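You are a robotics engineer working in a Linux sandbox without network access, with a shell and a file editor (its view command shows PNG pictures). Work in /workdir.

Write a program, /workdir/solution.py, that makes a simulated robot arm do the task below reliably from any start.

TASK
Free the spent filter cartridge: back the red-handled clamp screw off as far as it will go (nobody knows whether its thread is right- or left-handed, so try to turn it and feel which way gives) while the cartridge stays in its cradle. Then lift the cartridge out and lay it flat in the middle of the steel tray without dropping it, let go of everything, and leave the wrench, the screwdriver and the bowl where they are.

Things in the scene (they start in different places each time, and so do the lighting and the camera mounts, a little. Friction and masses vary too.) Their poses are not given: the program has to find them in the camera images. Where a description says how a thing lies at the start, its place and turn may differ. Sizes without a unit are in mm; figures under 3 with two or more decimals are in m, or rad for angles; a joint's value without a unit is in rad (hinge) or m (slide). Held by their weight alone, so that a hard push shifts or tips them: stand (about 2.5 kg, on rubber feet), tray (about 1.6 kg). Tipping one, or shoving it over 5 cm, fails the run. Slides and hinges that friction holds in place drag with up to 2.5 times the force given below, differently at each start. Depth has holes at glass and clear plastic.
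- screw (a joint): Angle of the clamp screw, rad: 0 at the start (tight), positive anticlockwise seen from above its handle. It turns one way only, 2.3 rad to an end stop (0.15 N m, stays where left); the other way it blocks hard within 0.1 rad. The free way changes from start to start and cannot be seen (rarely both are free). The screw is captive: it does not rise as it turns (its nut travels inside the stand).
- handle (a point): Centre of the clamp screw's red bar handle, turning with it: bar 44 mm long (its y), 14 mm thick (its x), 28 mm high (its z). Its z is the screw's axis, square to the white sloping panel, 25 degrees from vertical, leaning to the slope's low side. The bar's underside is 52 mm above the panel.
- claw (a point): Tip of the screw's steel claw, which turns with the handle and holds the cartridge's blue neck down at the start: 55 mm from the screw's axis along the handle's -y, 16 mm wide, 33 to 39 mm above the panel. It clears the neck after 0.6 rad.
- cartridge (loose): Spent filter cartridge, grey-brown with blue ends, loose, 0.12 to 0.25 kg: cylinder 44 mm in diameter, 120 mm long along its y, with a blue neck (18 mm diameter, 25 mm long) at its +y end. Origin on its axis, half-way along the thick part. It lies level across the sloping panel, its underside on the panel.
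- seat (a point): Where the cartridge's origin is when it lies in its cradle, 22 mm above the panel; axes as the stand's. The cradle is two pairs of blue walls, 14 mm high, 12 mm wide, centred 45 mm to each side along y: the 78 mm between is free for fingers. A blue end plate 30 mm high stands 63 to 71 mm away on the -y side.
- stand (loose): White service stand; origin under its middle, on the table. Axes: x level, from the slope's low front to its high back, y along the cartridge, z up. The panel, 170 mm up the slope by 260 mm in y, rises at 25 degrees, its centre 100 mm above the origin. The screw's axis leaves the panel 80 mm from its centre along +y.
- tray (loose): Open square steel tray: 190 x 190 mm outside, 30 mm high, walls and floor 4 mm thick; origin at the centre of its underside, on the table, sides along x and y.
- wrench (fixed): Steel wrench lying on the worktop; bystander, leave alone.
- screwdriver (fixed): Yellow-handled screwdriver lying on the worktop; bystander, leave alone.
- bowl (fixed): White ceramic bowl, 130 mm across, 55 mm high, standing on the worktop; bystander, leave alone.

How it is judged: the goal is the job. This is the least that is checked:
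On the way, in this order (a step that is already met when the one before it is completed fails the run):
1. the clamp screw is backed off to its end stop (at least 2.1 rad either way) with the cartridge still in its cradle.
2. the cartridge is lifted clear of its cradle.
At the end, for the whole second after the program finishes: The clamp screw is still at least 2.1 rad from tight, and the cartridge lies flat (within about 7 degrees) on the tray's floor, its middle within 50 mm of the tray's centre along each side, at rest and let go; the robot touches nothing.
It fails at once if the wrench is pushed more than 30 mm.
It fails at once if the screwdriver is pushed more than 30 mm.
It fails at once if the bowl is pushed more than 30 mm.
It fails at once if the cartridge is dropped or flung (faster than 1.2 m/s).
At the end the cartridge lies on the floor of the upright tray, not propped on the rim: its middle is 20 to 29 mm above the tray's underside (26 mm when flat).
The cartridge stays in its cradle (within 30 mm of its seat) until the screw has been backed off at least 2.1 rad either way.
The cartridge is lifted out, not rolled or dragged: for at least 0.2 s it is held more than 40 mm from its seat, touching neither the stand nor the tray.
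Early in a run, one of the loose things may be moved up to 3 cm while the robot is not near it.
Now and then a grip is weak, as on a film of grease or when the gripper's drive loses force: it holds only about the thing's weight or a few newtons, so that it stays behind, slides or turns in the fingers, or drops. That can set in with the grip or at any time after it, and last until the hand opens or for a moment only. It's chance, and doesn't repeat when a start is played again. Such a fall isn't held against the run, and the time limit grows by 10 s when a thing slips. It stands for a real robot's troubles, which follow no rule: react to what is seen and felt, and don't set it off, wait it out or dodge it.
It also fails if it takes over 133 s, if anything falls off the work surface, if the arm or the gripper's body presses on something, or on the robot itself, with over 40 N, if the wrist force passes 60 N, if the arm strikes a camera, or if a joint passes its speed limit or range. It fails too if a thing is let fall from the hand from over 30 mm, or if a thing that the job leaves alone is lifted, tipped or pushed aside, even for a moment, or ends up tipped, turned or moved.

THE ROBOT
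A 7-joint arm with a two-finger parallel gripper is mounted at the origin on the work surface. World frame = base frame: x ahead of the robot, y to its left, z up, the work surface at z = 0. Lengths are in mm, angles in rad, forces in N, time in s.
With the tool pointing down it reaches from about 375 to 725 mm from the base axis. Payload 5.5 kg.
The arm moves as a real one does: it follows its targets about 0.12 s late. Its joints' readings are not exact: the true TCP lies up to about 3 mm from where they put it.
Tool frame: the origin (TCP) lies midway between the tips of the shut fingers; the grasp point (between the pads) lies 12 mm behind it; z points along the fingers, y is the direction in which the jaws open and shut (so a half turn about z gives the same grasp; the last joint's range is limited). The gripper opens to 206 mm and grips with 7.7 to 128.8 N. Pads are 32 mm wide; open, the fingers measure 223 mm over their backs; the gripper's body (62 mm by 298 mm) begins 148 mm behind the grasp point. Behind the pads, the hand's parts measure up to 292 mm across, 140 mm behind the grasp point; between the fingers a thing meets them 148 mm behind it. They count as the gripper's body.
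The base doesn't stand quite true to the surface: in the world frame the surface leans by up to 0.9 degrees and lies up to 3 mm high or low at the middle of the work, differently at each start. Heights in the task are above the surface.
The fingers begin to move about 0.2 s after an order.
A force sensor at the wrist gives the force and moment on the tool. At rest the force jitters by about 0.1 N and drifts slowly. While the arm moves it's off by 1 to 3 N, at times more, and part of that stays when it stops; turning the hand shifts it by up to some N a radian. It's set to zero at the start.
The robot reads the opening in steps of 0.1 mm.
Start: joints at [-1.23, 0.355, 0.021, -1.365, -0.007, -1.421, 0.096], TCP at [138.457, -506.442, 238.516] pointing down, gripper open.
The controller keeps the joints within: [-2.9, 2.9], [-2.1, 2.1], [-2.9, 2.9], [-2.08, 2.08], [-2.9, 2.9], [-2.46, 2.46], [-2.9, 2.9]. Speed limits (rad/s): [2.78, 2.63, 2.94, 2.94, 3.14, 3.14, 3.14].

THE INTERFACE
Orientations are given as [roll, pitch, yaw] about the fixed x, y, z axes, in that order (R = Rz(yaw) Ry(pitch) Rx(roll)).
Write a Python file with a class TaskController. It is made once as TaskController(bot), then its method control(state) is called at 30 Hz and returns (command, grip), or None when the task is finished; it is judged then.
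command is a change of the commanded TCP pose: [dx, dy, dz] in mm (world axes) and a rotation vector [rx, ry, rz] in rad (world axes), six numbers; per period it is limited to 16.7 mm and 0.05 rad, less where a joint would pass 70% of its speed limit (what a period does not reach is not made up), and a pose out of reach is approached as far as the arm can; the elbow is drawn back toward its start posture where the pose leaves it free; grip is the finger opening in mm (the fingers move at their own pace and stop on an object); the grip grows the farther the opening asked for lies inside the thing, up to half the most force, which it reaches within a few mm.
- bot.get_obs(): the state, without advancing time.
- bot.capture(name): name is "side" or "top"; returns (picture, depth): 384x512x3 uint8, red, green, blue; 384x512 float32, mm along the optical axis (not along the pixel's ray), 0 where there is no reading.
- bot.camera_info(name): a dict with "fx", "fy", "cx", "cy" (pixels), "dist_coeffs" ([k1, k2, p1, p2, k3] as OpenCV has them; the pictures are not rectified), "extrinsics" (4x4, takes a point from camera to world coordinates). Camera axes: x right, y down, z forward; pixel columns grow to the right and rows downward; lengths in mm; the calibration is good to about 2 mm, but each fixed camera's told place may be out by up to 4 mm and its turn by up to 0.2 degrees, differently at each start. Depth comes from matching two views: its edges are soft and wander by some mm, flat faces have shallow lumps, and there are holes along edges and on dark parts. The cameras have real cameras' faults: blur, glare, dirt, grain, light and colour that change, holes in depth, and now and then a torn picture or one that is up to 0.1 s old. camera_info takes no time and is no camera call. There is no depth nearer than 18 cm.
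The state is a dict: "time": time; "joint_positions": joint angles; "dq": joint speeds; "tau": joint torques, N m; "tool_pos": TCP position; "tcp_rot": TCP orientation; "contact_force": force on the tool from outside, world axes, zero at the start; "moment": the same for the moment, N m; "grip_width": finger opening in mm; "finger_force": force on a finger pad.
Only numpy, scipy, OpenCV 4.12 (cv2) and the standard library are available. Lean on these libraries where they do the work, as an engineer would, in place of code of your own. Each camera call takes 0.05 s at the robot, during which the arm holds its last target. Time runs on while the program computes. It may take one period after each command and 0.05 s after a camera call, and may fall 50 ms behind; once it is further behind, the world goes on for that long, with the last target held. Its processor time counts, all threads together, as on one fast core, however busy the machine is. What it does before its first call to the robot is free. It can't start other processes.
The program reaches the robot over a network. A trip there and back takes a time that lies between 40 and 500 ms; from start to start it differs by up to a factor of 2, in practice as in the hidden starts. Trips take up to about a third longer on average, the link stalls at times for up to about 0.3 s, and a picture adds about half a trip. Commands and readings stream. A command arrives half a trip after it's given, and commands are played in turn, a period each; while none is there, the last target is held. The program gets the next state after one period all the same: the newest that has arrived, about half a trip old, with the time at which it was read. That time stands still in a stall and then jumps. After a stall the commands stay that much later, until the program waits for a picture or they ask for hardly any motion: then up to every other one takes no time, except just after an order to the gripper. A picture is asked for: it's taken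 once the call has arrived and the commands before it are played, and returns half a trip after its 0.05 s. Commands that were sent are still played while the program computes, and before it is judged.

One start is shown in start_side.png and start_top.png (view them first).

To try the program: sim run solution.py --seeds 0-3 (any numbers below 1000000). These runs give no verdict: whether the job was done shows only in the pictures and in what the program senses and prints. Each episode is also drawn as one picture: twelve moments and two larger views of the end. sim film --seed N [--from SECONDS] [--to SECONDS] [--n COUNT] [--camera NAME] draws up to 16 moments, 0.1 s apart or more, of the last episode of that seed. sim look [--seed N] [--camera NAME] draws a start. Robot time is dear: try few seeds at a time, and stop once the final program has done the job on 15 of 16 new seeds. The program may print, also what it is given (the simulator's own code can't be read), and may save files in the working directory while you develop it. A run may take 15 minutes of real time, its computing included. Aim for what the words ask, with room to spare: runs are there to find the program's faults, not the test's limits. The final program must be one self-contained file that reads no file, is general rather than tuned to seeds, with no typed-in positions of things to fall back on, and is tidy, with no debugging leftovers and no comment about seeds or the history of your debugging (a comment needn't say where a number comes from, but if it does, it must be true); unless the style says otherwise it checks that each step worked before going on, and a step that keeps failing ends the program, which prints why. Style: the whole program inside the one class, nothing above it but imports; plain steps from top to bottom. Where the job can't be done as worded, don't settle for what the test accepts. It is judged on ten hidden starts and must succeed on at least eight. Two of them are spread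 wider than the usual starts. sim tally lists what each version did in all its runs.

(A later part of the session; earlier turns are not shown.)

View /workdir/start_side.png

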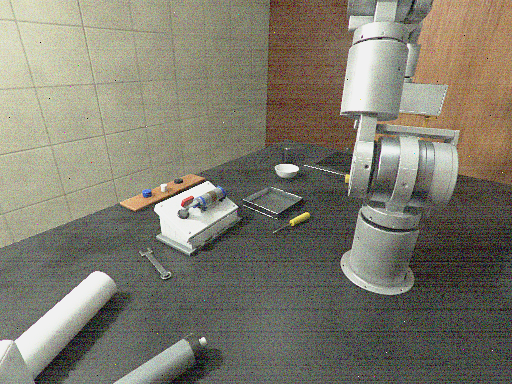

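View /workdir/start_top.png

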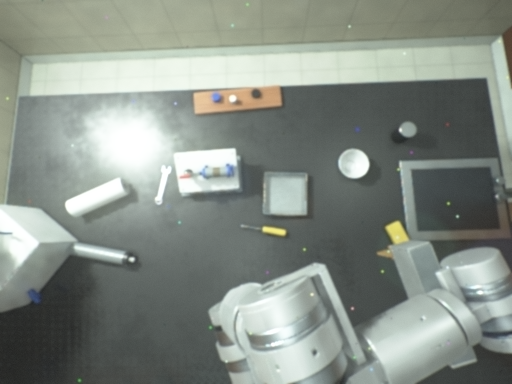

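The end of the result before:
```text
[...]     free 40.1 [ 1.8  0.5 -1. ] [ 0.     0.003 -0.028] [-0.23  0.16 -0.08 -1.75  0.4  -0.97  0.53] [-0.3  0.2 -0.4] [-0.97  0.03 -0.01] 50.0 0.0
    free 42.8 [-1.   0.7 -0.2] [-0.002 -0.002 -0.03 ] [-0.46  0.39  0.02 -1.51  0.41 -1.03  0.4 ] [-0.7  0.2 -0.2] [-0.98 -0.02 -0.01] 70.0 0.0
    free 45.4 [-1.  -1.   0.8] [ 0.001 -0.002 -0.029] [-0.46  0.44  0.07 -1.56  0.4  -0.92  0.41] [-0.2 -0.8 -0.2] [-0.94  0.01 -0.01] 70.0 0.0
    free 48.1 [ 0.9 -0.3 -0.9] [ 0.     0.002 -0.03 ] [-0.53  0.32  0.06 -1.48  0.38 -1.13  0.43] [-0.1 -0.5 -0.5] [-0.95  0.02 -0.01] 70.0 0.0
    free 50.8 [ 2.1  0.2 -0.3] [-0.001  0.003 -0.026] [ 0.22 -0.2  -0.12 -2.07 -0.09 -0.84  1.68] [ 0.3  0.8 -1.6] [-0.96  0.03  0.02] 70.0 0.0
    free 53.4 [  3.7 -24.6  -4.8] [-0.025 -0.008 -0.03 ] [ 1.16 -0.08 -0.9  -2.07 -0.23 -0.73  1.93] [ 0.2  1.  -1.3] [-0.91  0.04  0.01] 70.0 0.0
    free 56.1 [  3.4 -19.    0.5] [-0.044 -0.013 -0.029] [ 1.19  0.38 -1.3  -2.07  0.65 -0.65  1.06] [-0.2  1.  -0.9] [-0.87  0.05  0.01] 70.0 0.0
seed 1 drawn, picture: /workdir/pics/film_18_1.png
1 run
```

```bash
cd /workdir; cat > lg.py <<'E'
import numpy as np,pickle,sys
from scipy.spatial.transform import Rotation as Ro
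np.set_printoptions(suppress=True,linewidth=200,precision=2)
L=pickle.load(open('data/ex.pkl','rb'));p=L[0][0]['tool_pos'].copy()
for i,(st,c,g,tag) in enumerate(L):
    p=p+c[:3];R=Ro.from_euler('xyz',st['tcp_rot']).as_matrix()
    if 5<st['time']<26.5 and i%4==0 or 29<st['time']<32.5 and i%3==0: print(tag,'%.2f'%st['time'],(st['tool_pos']-p)@R,st['contact_force']@R,st['moment']@R,'%.1f %.1f %.1f'%(g,st['grip_width'],st['finger_force']))
E
python3 lg.py
```

View /workdir/pics/film_18_1.png

```text
 5.02 [11.25 10.22 -7.39] [-0.18 -0.23 -0.78] [-0.88  0.01 -0.02] 0.0 0.4 0.0
 5.15 [ 5.3   4.74 -3.71] [-0.4  -0.46 -0.54] [-0.91  0.   -0.01] 0.0 0.4 0.0
 5.28 [ 1.89  1.49 -1.44] [-0.35 -0.38  0.13] [-0.94  0.   -0.02] 0.0 0.4 0.0
 5.42 [ 0.49 -0.08 -0.85] [-0.21 -0.24 -0.21] [-0.93  0.01  0.01] 0.0 0.4 0.0
 5.55 [ 0.1   0.31 -1.12] [-0.15 -0.12 -0.5 ] [-0.98  0.03  0.  ] 0.0 0.4 0.0
 5.67 [-0.3   0.67 -1.35] [-0.51  0.06 -0.46] [-0.98 -0.   -0.01] 0.0 0.4 0.0
 5.81 [-0.02  0.3  -1.28] [-0.27  0.34 -0.59] [-0.97  0.01  0.  ] 0.0 0.4 0.0
 5.95 [ 0.81 -0.41 -0.83] [-0.58  0.24 -0.31] [-0.96  0.02 -0.01] 0.0 0.4 0.0
 6.08 [ 1.03 -0.44 -0.47] [-0.27  0.06 -0.53] [-0.96  0.02 -0.  ] 0.0 0.4 0.0
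 6.21 [ 1.16 -0.49 -0.92] [-0.56  0.17 -0.61] [-0.96  0.01 -0.01] 0.0 0.4 0.0
 6.33 [ 1.37 -0.69 -3.25] [-0.91  0.37 -0.38] [-0.97  0.02  0.01] 0.0 0.4 0.0
 6.47 [ 1.3  -0.66 -7.19] [-0.37  0.04 -0.28] [-0.98  0.02  0.  ] 0.0 0.4 0.0
 6.62 [  0.83  -0.35 -12.35] [-0.32 -0.05 -0.45] [-0.96  0.03 -0.02] 0.0 0.4 0.0
 6.75 [ -0.05   0.08 -17.52] [-0.23 -0.15 -0.54] [-0.96  0.02 -0.  ] 0.0 0.4 0.0
 6.88 [ -0.44  -0.41 -21.73] [-0.73 -0.04 -0.16] [-0.99 -0.01 -0.  ] 0.0 0.4 0.0
 7.01 [  1.54  -2.27 -24.44] [ 0.25 -0.48 -0.76] [-0.91  0.06 -0.01] 0.0 0.4 0.0
 7.14 [  0.63  -0.83 -23.9 ] [-0.64  0.01 -0.53] [-0.98  0.01  0.  ] 0.0 0.4 0.0
 7.28 [  0.08   0.07 -21.5 ] [ 0.11  0.36 -0.29] [-0.96  0.02  0.  ] 0.0 0.4 0.0
 7.41 [  0.28  -0.09 -18.81] [ 0.    0.18 -0.69] [-0.96  0.02 -0.  ] 0.0 0.4 0.0
 7.55 [  0.3   -0.08 -13.86] [-0.17  0.29 -0.39] [-0.96  0.02 -0.  ] 0.0 0.4 0.0
 7.67 [ 0.23  0.05 -8.8 ] [ 0.27 -0.08 -0.19] [-0.96  0.03 -0.  ] 0.0 0.4 0.0
 7.81 [ 0.24  0.06 -4.38] [-0.35 -0.38 -0.4 ] [-0.96  0.04 -0.01] 0.0 0.4 0.0
 7.95 [ 0.28  0.02 -1.42] [ 0.15 -0.32 -0.25] [-0.96  0.02 -0.02] 0.0 0.4 0.0
 8.07 [ 0.29  0.04 -0.43] [-0.11 -0.3  -0.49] [-0.95  0.03 -0.01] 0.0 0.4 0.0
 8.21 [ 0.19  0.3  -0.39] [-0.18 -0.23 -0.42] [-0.95  0.02 -0.01] 0.0 0.4 0.0
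 8.35 [ 0.04  0.6  -0.28] [-0.02 -0.15 -0.61] [-0.95  0.03 -0.01] 0.0 0.4 0.0
 8.48 [-0.18  0.94 -0.02] [-0.14 -0.2  -0.43] [-0.95  0.03 -0.01] 0.0 0.4 0.0
 8.62 [-0.38  1.25  0.19] [-0.32 -0.07 -0.54] [-0.94  0.03 -0.  ] 0.0 0.4 0.0
 8.74 [-0.26  1.15  0.19] [-0.22  0.01 -0.43] [-0.97  0.02 -0.01] 0.0 0.4 0.0
top 8.88 [ 0.54  0.11 -0.67] [-0.29 -0.02 -0.77] [-0.95  0.03 -0.02] 0.0 0.4 0.0
top 9.01 [ 0.89 -0.3  -1.42] [-0.42  0.11 -0.46] [-0.95  0.02 -0.  ] 0.0 0.4 0.0
top 9.14 [ 0.97 -0.35 -2.02] [-0.4  -0.09 -0.37] [-0.96  0.01 -0.01] 0.0 0.4 0.0
top 9.28 [ 1.02 -0.41 -2.55] [-0.45 -0.15 -0.39] [-0.95  0.02 -0.  ] 0.0 0.4 0.0
top 9.41 [ 0.62 -0.23 -2.64] [-0.57 -0.05 -0.48] [-0.96  0.02 -0.01] 0.0 0.4 0.0
top 9.54 [ 0.12  0.04 -2.6 ] [-0.39 -0.17 -0.33] [-0.95  0.03 -0.  ] 0.0 0.4 0.0
top 9.68 [-0.32  0.28 -2.63] [-0.3  -0.39 -0.32] [-0.96  0.02 -0.01] 0.0 0.4 0.0
top 9.82 [-0.75  0.49 -2.66] [-0.77  0.13 -0.65] [-0.98 -0.02 -0.01] 0.0 0.4 0.0
top 9.94 [-0.01 -0.02 -2.74] [-0.45  0.25 -0.36] [-0.95  0.02 -0.01] 0.0 0.4 0.0
top 10.07 [ 0.37 -0.31 -2.79] [-0.14  0.03 -0.37] [-0.97  0.02 -0.01] 0.0 0.4 0.0
top 10.21 [ 0.63 -0.54 -2.83] [-0.13 -0.14 -0.47] [-0.96 -0.    0.  ] 0.0 0.4 0.0
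top 10.33 [ 0.8  -0.72 -2.92] [-0.1  -0.01 -0.2 ] [-0.96  0.03  0.01] 0.0 0.4 0.0
top 10.47 [ 0.97 -0.89 -2.95] [-0.12 -0.21 -0.34] [-0.97  0.02 -0.02] 0.0 0.4 0.0
top 10.61 [ 1.1  -1.05 -3.  ] [-0.22 -0.33 -0.18] [-0.96  0.01 -0.01] 0.0 0.4 0.0
top 10.75 [ 1.21 -1.19 -3.02] [-0.12 -0.41 -0.29] [-0.95  0.04 -0.  ] 0.0 0.4 0.0
top 10.88 [ 0.82 -0.65 -2.84] [-0.24 -0.39 -0.31] [-0.97  0.02 -0.01] 0.0 0.4 0.0
top 11.01 [ 0.47 -0.18 -2.64] [-0.21 -0.09 -0.13] [-0.97  0.02 -0.01] 0.0 0.4 0.0
top 11.14 [ 0.46 -0.16 -2.63] [-0.2  -0.33  0.05] [-0.95  0.02 -0.02] 0.0 0.4 0.0
top 11.28 [ 0.51 -0.16 -2.41] [ -1.57  -0.29 -10.64] [-0.93 -0.38 -0.01] 0.0 0.4 5.3
top 11.41 [ 0.6  -0.17 -2.28] [ -3.7   -0.36 -20.77] [-0.95 -1.09 -0.01] 0.0 0.4 10.4
top 11.54 [ 0.67 -0.22 -2.12] [ -6.24  -0.26 -33.94] [-0.98 -1.83 -0.01] 0.0 0.4 16.8
top 11.68 [ 0.72 -0.25 -1.98] [ -7.98  -0.41 -44.65] [-0.95 -2.47 -0.02] 0.0 0.4 22.2
top 11.81 [ 0.72 -0.24 -1.98] [ -8.25  -0.34 -44.23] [-0.89 -2.47 -0.01] 0.0 0.4 22.1
top 11.94 [ 0.72 -0.22 -1.97] [ -8.01  -0.74 -45.05] [-0.79 -2.45 -0.02] 0.0 0.4 22.5
top 12.08 [ 0.7  -0.19 -1.96] [ -7.73  -1.19 -45.67] [-0.67 -2.42 -0.01] 0.0 0.4 22.8
top 12.21 [ 0.69 -0.17 -1.96] [ -7.96  -1.59 -46.35] [-0.55 -2.39 -0.02] 0.0 0.4 23.1
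top 12.35 [ 0.69 -0.15 -1.95] [ -7.54  -1.98 -46.98] [-0.44 -2.35 -0.03] 0.0 0.4 23.4
top 12.48 [ 0.67 -0.13 -1.94] [ -7.61  -2.25 -47.76] [-0.32 -2.32 -0.02] 0.0 0.4 23.7
up 12.61 [ 0.67 -0.11 -0.28] [ -7.64  -2.7  -48.17] [-0.24 -2.3  -0.02] 0.0 0.4 24.0
up 12.75 [ 0.65 -0.09  3.59] [ -7.5   -2.81 -48.66] [-0.14 -2.27 -0.04] 0.0 0.4 24.2
up 12.88 [ 0.64 -0.06  7.12] [ -7.56  -3.34 -49.14] [-0.06 -2.25 -0.04] 0.0 0.4 24.5
up 13.01 [0.67 0.01 8.05] [ -7.94  -4.13 -47.24] [ 0.25 -2.46 -0.03] 0.0 0.4 23.4
up 13.14 [0.83 0.29 7.93] [-10.06  -8.31 -39.67] [ 1.45 -3.07 -0.05] 0.0 0.4 19.6
up 13.28 [-0.55  1.33  6.92] [-0.25 -0.1   0.21] [-1.01  0.05 -0.  ] 0.0 0.4 0.0
up 13.42 [-2.2   1.81  4.21] [-0.44  0.3  -0.31] [-0.97 -0.01 -0.01] 0.0 0.4 0.0
up 13.54 [-0.72 -0.    1.45] [-0.2  -0.41 -0.52] [-0.91  0.03 -0.01] 0.0 0.4 0.0
up 13.68 [-0.39 -0.54  0.42] [-0.15 -0.2  -0.09] [-0.96  0.02 -0.  ] 0.0 0.4 0.0
up 13.82 [-0.51 -0.31  0.25] [-0.39 -0.31  0.32] [-0.93  0.01  0.  ] 0.0 0.4 0.0
up 13.95 [-0.14 -0.09 -0.06] [-0.49  0.13  0.09] [-0.96  0.01 -0.01] 0.0 0.4 0.0
up 14.07 [ 0.19 -0.3  -0.31] [-0.53 -0.26 -0.08] [-0.95  0.01  0.  ] 0.0 0.4 0.0
up 14.22 [ 0.18 -0.29 -0.35] [-0.37 -0.08  0.16] [-0.97  0.02 -0.02] 44.0 0.4 0.0
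up 14.34 [ 0.22 -0.22 -0.39] [-0.6  -0.06 -0.13] [-0.95  0.02 -0.01] 44.0 0.4 0.0
up 14.48 [ 0.28 -0.14 -0.42] [-0.68  0.1   0.03] [-0.95  0.01 -0.  ] 44.0 0.4 0.0
up 14.62 [ 0.33 -0.07 -0.44] [-0.61  0.02  0.02] [-0.96  0.01 -0.01] 44.0 0.4 0.0
up 14.75 [ 0.38 -0.01 -0.47] [-0.34 -0.22  0.01] [-0.93  0.01 -0.01] 44.0 3.4 0.0
up 14.88 [ 0.44  0.05 -0.5 ] [-0.51 -0.26  0.12] [-0.94  0.01  0.  ] 44.0 30.3 0.0
up 15.01 [ 0.5   0.1  -0.53] [-0.4   0.02 -0.1 ] [-0.96  0.02 -0.01] 44.0 43.2 0.0
up 15.14 [ 0.75 -0.1  -0.65] [-0.26 -0.01 -0.31] [-0.95  0.02 -0.  ] 44.0 44.0 0.0
up 15.28 [ 0.88 -0.16 -0.73] [-0.6   0.18 -0.13] [-0.95  0.02 -0.  ] 44.0 44.0 0.0
up 15.41 [ 0.94 -0.12 -0.75] [-0.28  0.09 -0.06] [-0.97  0.02  0.  ] 44.0 44.0 0.0
dn 15.55 [ 0.99 -0.07 -2.24] [-0.27  0.12 -0.08] [-0.97  0.02  0.  ] 44.0 44.0 0.0
dn 15.68 [ 1.05 -0.03 -6.42] [-0.43  0.15  0.02] [-0.96  0.01 -0.  ] 44.0 44.0 0.0
dn 15.82 [  1.1    0.01 -12.57] [-0.28  0.15  0.11] [-0.96  0.02  0.  ] 44.0 44.0 0.0
dn 15.94 [  1.13   0.02 -19.62] [-0.34  0.14 -0.2 ] [-0.96  0.01 -0.01] 44.0 44.0 0.0
dn 16.07 [  1.24   0.03 -26.18] [-1.21  1.14 -0.57] [-1.04 -0.1  -0.01] 44.0 44.0 0.0
dn 16.21 [  4.39  -1.1  -27.34] [ 0.05 -0.23 -0.97] [-0.91  0.07 -0.01] 44.0 44.0 0.0
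dn 16.34 [  3.23   1.21 -21.66] [ 0.04  0.43 -0.57] [-1.    0.03 -0.  ] 44.0 44.0 0.0
dn 16.48 [  1.04   1.43 -13.24] [-0.68  0.55  0.29] [-0.96  0.01  0.  ] 44.0 44.0 0.0
dn 16.61 [ 0.39  0.48 -6.59] [-0.32 -0.18 -0.08] [-0.94  0.03 -0.01] 44.0 44.0 0.0
dn 16.74 [ 0.38  0.28 -2.22] [-0.52 -0.26 -0.26] [-0.95  0.03  0.  ] 44.0 44.0 0.0
dn 16.88 [ 0.29  0.26 -0.42] [-0.36  0.17 -0.08] [-0.96  0.02 -0.01] 44.0 44.0 0.0
dn 17.01 [ 0.39  0.11 -0.38] [-0.28  0.11 -0.5 ] [-0.96  0.03 -0.01] 44.0 44.0 0.0
dn 17.14 [ 0.34  0.04 -0.36] [-0.29  0.12 -0.33] [-0.95  0.02 -0.  ] 44.0 44.0 0.0
dn 17.27 [ 0.26 -0.03 -0.33] [-0.53  0.04 -0.67] [-0.94  0.02 -0.01] 44.0 44.0 0.0
dn 17.41 [ 0.17 -0.09 -0.31] [-0.42  0.19 -0.3 ] [-0.97  0.03 -0.  ] 44.0 44.0 0.0
dn 17.54 [ 0.08 -0.15 -0.28] [-0.43  0.04 -0.43] [-0.96  0.01 -0.01] 44.0 44.0 0.0
close 17.68 [ 0.01 -0.21 -0.26] [-0.41  0.19 -0.54] [-0.95  0.03 -0.01] 43.1 44.0 0.0
close 17.82 [-0.06 -0.25 -0.25] [-0.47  0.1  -0.35] [-0.95  0.02 -0.  ] 41.9 44.0 0.0
close 17.94 [-0.11 -0.3  -0.23] [-0.45 -0.11 -0.45] [-0.96  0.03  0.  ] 40.7 44.0 0.0
close 18.07 [-0.15 -0.33 -0.22] [-0.57 -0.21 -0.55] [-0.95  0.02 -0.  ] 39.5 44.0 0.0
close 18.21 [-0.21 -0.37 -0.2 ] [-0.51  0.11 -0.28] [-0.96  0.02  0.01] 38.3 43.7 0.0
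close 18.35 [-0.27 -0.4  -0.19] [-0.25 -0.11 -0.41] [-0.96  0.02 -0.01] 37.1 42.5 0.0
close 18.48 [-0.3  -0.44 -0.18] [-0.34  0.01 -0.68] [-0.95  0.02  0.  ] 35.9 41.3 0.0
close 18.61 [-0.35 -0.47 -0.16] [-0.4   0.   -0.34] [-0.97  0.02 -0.  ] 34.7 40.1 0.0
close 18.74 [-0.28 -0.41 -0.2 ] [-0.42  0.   -0.41] [-0.94  0.01  0.  ] 33.5 39.0 0.0
close 18.88 [ 0.15 -0.03 -0.38] [-0.13  0.18 -0.49] [-0.96  0.02 -0.  ] 32.3 37.8 0.0
close 19.02 [ 0.24  0.06 -0.43] [ 0.    0.06 -0.37] [-0.95  0.02  0.  ] 31.1 36.5 0.0
close 19.15 [ 0.24  0.07 -0.43] [ 0.06  0.13 -0.33] [-0.95  0.03 -0.01] 29.9 35.3 0.0
close 19.28 [ 0.27  0.1  -0.45] [-0.08  0.1  -0.45] [-0.96  0.03 -0.01] 28.7 34.1 0.0
close 19.42 [ 0.26  0.24 -0.32] [ 0.08  0.07 -0.25] [-0.96  0.02 -0.01] 27.5 32.9 0.0
close 19.54 [ 0.21  0.39 -0.14] [ 0.32  0.26 -0.44] [-0.96  0.02 -0.  ] 26.3 31.8 0.0
close 19.68 [ 0.21  0.41 -0.13] [ 0.03  0.13 -0.52] [-0.95  0.03 -0.01] 25.1 30.6 0.0
close 19.81 [ 0.18  0.38 -0.13] [ 0.43  0.2  -0.52] [-0.96  0.03 -0.  ] 23.9 29.4 0.0
close 19.94 [ 0.08  0.26 -0.11] [ 0.16  0.22 -0.22] [-0.95  0.03 -0.  ] 22.7 28.1 0.0
close 20.07 [ 0.09  0.27 -0.12] [ 0.27  0.32 -0.38] [-0.97  0.04 -0.01] 21.5 26.9 0.0
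close 20.21 [ 0.09  0.28 -0.12] [ 0.25  0.24 -0.33] [-0.95  0.03  0.  ] 20.3 25.7 0.0
close 20.34 [ 0.09  0.28 -0.12] [ 0.12  0.13 -0.32] [-0.97  0.03 -0.01] 19.1 24.5 0.0
close 20.48 [ 0.19  0.16 -0.17] [ 0.17  0.27 -0.14] [-0.97  0.02 -0.  ] 17.9 23.4 0.0
close 20.61 [ 0.45 -0.18 -0.31] [ 0.36  0.19 -0.51] [-0.95  0.03 -0.01] 16.7 22.2 0.0
close 20.74 [ 0.47 -0.19 -0.32] [ 0.36  0.05 -0.53] [-0.96  0.03 -0.02] 15.5 20.9 0.0
close 20.88 [ 0.46 -0.19 -0.31] [ 0.41  0.15 -0.48] [-0.96  0.02 -0.01] 14.3 19.7 0.0
close 21.01 [ 0.46 -0.19 -0.32] [ 0.38  0.25 -0.52] [-0.95  0.03 -0.01] 13.1 18.5 0.0
close 21.15 [ 0.46 -0.18 -0.32] [ 0.45  0.22 -0.44] [-0.95  0.03  0.  ] 12.8 17.3 0.0
close 21.27 [ 0.47 -0.18 -0.32] [ 0.38  0.02 -0.63] [-0.95  0.03 -0.  ] 12.8 16.2 0.0
close 21.41 [ 0.48 -0.17 -0.33] [ 0.42  0.12 -0.35] [-0.97  0.02  0.01] 12.8 15.0 0.0
close 21.54 [ 0.52  0.02 -0.35] [-1.11  5.08  0.91] [-2.62 -0.42  0.18] 12.8 14.0 21.5
close 21.68 [ 0.55  0.07 -0.36] [-1.86  5.3   1.53] [-2.86 -0.65  0.18] 12.8 13.8 45.8
close 21.81 [ 0.55  0.08 -0.36] [-1.64  5.44  1.46] [-2.85 -0.66  0.18] 12.8 13.8 45.8
close 21.94 [ 0.54  0.07 -0.36] [-1.71  5.5   1.54] [-2.85 -0.68  0.18] 12.8 13.8 45.8
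close 22.08 [ 0.55  0.07 -0.36] [-1.95  5.4   1.55] [-2.85 -0.69  0.17] 12.8 13.8 45.8
close 22.21 [ 0.55  0.08 -0.36] [-1.83  5.37  1.63] [-2.87 -0.68  0.17] 12.8 13.8 45.8
dx 22.34 [ 0.55  0.14 -0.36] [-1.82  5.32  1.67] [-2.86 -0.69  0.18] 12.8 13.8 45.8
dx 22.48 [ 0.55  1.01 -0.36] [-1.8   5.25  1.73] [-2.86 -0.67  0.18] 12.8 13.8 45.8
dx 22.62 [ 0.55  1.07 -0.36] [-1.91  5.3   1.57] [-2.85 -0.67  0.18] 12.8 13.8 45.8
dx 22.74 [ 0.55  1.07 -0.36] [-1.67  5.54  1.54] [-2.86 -0.67  0.18] 12.8 13.8 45.8
dx 22.88 [ 0.35  0.92 -0.3 ] [ 3.96  8.99 -0.86] [-4.04  1.24  0.19] 12.8 13.8 46.3
dx 23.02 [ 0.17  0.6  -0.26] [ 3.42  8.41 10.53] [-3.87  1.13  0.19] 12.8 13.8 46.1
dx 23.14 [ 0.07  0.53 -0.23] [ 3.46  8.3  11.16] [-3.82  1.2   0.12] 12.8 13.8 46.1
dx 23.28 [ 0.13  0.21 -0.29] [ 0.88  8.5  14.61] [-3.93  0.41  0.19] 12.8 13.8 46.2
dx 23.42 [ 0.13 -0.08 -0.41] [ 1.86  8.5  15.51] [-3.94  0.58  0.19] 12.8 13.8 46.2
dx 23.54 [ 0.18 -0.26 -0.5 ] [ 1.45  8.45 15.49] [-3.94  0.48  0.19] 12.8 13.8 46.2
dx 23.68 [ 0.23 -0.19 -0.55] [ 0.37  7.44 15.59] [-3.59  0.14  0.19] 12.8 13.8 46.1
dx 23.82 [ 0.25 -1.7  -0.56] [-0.04  7.37 15.06] [-3.57 -0.03  0.18] 12.8 13.8 46.0
dx 23.95 [ 0.26 -2.19 -0.56] [-0.4   7.02 15.26] [-3.5  -0.1   0.19] 12.8 13.8 46.0
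dx 24.07 [ 0.27 -2.2  -0.57] [-0.49  7.23 15.11] [-3.5  -0.18  0.2 ] 12.8 13.8 46.0
dx 24.21 [ 0.27 -2.19 -0.57] [-0.45  7.2  15.02] [-3.49 -0.2   0.19] 12.8 13.8 46.0
dx 24.34 [ 0.28 -2.18 -0.57] [-0.4   7.26 15.02] [-3.51 -0.2   0.18] 12.8 13.8 46.0
dx 24.48 [ 0.25 -2.12 -0.54] [-0.08  6.63 15.38] [-3.39 -0.06  0.19] 12.8 13.8 45.9
dx 24.61 [-0.24 -1.41 -0.29] [ 2.8   5.85 16.55] [-3.13  0.98 -0.14] 12.8 13.8 45.6
dx 24.74 [-0.3  -1.21 -0.24] [ 3.36  0.97 12.17] [-1.6   1.17 -0.16] 12.8 13.8 45.3
dx 24.88 [-0.25 -1.17 -0.26] [ 1.56  0.25 12.73] [-1.27  0.66 -0.17] 12.8 13.8 45.4
dx 25.02 [-0.24 -1.16 -0.26] [ 1.72  0.18 12.73] [-1.27  0.66 -0.17] 12.8 13.8 45.4
dx 25.14 [-0.25 -0.67 -0.26] [ 1.69  0.13 12.68] [-1.27  0.65 -0.16] 12.8 13.8 45.4
dx 25.28 [-0.26 -0.17 -0.26] [ 1.77 -0.03 12.81] [-1.26  0.65 -0.16] 12.8 13.8 45.4
dx 25.42 [-0.25 -0.17 -0.26] [ 1.48  0.34 12.72] [-1.27  0.65 -0.17] 12.8 13.8 45.4
dx 25.54 [-0.25 -0.17 -0.26] [ 1.71  0.22 12.73] [-1.26  0.66 -0.16] 12.8 13.8 45.4
dx 25.68 [-0.25 -0.17 -0.26] [ 1.63  0.2  12.61] [-1.27  0.64 -0.17] 12.8 13.8 45.4
dx 25.82 [-0.25 -0.17 -0.26] [ 1.64  0.19 12.72] [-1.29  0.66 -0.17] 12.8 13.8 45.4
dx 25.94 [-0.25 -0.17 -0.26] [ 1.62  0.03 12.56] [-1.27  0.65 -0.17] 12.8 13.8 45.4
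dx 26.07 [-0.25 -0.17 -0.26] [ 1.69  0.05 12.67] [-1.27  0.65 -0.17] 12.8 13.8 45.4
dx 26.22 [-0.26 -0.17 -0.25] [ 1.67  0.11 12.74] [-1.27  0.65 -0.16] 12.8 13.8 45.4
dx 26.35 [-0.26 -0.17 -0.25] [ 1.73  0.09 12.65] [-1.27  0.65 -0.17] 12.8 13.8 45.4
rot0.04 26.48 [-0.25 -0.17 -0.26] [ 1.69 -0.02 12.62] [-1.28  0.65 -0.17] 12.8 13.8 45.4
rot0.04 29.08 [ 0.68  0.78 -0.78] [-0.57 -3.1   8.37] [-0.22 -0.26 -0.2 ] 12.8 13.8 45.3
rot0.04 29.18 [ 0.69  0.77 -0.78] [-0.84 -3.01  8.26] [-0.16 -0.28 -0.27] 12.8 13.8 45.3
rot0.04 29.27 [ 0.66  0.71 -0.78] [ 0.37 -2.92  7.88] [-0.18  0.2  -0.64] 12.8 13.8 45.7
rot0.04 29.38 [ 0.79  0.67 -0.79] [-2.18 -2.8   7.46] [-0.18 -0.59 -1.07] 12.8 13.8 47.0
rot0.04 29.48 [ 0.82  0.63 -0.76] [-3.17 -2.    4.7 ] [-0.41 -0.85 -1.18] 12.8 13.8 47.3
rot0.04 29.57 [ 0.81  0.62 -0.76] [-2.88 -2.39  4.41] [-0.4  -0.8  -1.19] 12.8 13.8 47.3
rot0.04 29.68 [ 0.81  0.61 -0.76] [-2.81 -2.35  4.72] [-0.41 -0.8  -1.2 ] 12.8 13.8 47.3
rot0.04 29.77 [ 0.81  0.62 -0.76] [-3.   -2.09  4.51] [-0.39 -0.79 -1.19] 12.8 13.8 47.3
rot0.04 29.88 [ 0.81  0.61 -0.76] [-3.04 -2.28  4.61] [-0.39 -0.79 -1.19] 12.8 13.8 47.3
rot0.04 29.98 [ 0.81  0.62 -0.76] [-2.73 -2.19  4.73] [-0.39 -0.79 -1.19] 12.8 13.8 47.3
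rot0.04 30.07 [ 0.81  0.62 -0.76] [-2.79 -2.39  4.5 ] [-0.39 -0.79 -1.2 ] 12.8 13.8 47.4
rot0.04 30.18 [ 0.81  0.61 -0.76] [-2.96 -2.29  4.57] [-0.4  -0.78 -1.2 ] 12.8 13.8 47.4
rot0.04 30.27 [ 0.81  0.61 -0.76] [-2.77 -2.24  4.51] [-0.38 -0.78 -1.22] 12.8 13.8 47.7
rot0.04 30.38 [ 0.82  0.6  -0.76] [-2.87 -2.63  4.4 ] [-0.35 -0.72 -1.51] 12.8 14.0 51.2
rot0.04 30.48 [ 0.84  0.52 -0.78] [-3.08 -1.46  6.16] [-0.76 -0.76 -1.89] 12.8 14.0 57.1
rot0.04 30.57 [ 0.99  0.27 -0.69] [-2.63 -0.96  5.71] [-0.8  -0.59 -1.86] 12.8 14.1 55.5
rot0.04 30.68 [ 1.07  0.11 -0.62] [-2.88  0.1   2.17] [-1.01 -0.54 -1.88] 12.8 14.1 56.2
rot0.04 30.78 [ 1.02  0.05 -0.61] [-1.97  1.15  1.66] [-1.35 -0.2  -1.9 ] 12.8 14.1 56.4
rot0.04 30.88 [ 1.01  0.05 -0.61] [-1.37  0.75  1.85] [-1.25 -0.08 -1.9 ] 12.8 14.1 56.6
rot-0.16 30.98 [ 1.    0.05 -0.61] [-0.99  0.78  2.7 ] [-1.23  0.04 -1.9 ] 12.8 14.1 56.7
rot-0.16 31.07 [ 1.    0.05 -0.62] [-0.78  0.62  2.88] [-1.17  0.13 -1.92] 12.8 14.1 56.8
rot-0.16 31.18 [ 0.99  0.06 -0.62] [-0.65  0.48  2.96] [-1.12  0.18 -1.93] 12.8 14.1 56.9
rot-0.16 31.28 [ 0.98  0.06 -0.62] [-0.21  0.5   2.93] [-1.08  0.25 -1.92] 12.8 14.1 56.9
rot-0.16 31.38 [ 0.98  0.07 -0.61] [-0.17  0.47  3.1 ] [-1.07  0.26 -1.93] 12.8 14.1 56.9
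rot-0.16 31.48 [ 0.64 -0.21 -0.46] [ 4.61  2.84 -0.35] [-1.82  1.83 -1.18] 12.8 14.0 43.2
rot-0.16 31.57 [ 0.28 -0.94  0.12] [ -0.08  10.42 -21.19] [-4.35  0.71  0.23] 12.8 13.8 46.5
rot-0.16 31.68 [ 0.46 -1.15  0.49] [ -4.98  10.07 -36.58] [-4.29 -0.78  0.21] 12.8 13.8 46.4
rot-0.16 31.77 [ 0.49 -1.03  0.43] [ -4.44   7.99 -30.07] [-3.64 -0.6   0.19] 12.8 13.8 46.0
rot-0.16 31.88 [ 0.49 -1.01  0.43] [ -4.62   7.98 -30.6 ] [-3.61 -0.58  0.2 ] 12.8 13.8 46.2
rot-0.16 31.98 [ 0.49 -1.    0.43] [ -4.66   7.83 -30.61] [-3.62 -0.58  0.19] 12.8 13.8 46.2
rot-0.16 32.08 [ 0.49 -1.01  0.43] [ -4.51   7.92 -30.43] [-3.63 -0.59  0.2 ] 12.8 13.8 46.2
rot-0.04 32.17 [ 0.48 -1.01  0.43] [ -4.62   8.   -30.43] [-3.63 -0.59  0.19] 12.8 13.8 46.2
rot-0.04 32.27 [ 0.49 -1.01  0.43] [ -4.48   7.91 -30.62] [-3.64 -0.58  0.2 ] 12.8 13.8 46.2
rot-0.04 32.38 [ 0.49 -1.01  0.43] [ -4.55   8.01 -30.48] [-3.63 -0.57  0.19] 12.8 13.8 46.2
rot-0.04 32.48 [ 0.49 -1.    0.43] [ -4.59   8.01 -30.48] [-3.63 -0.58  0.2 ] 12.8 13.8 46.2
```

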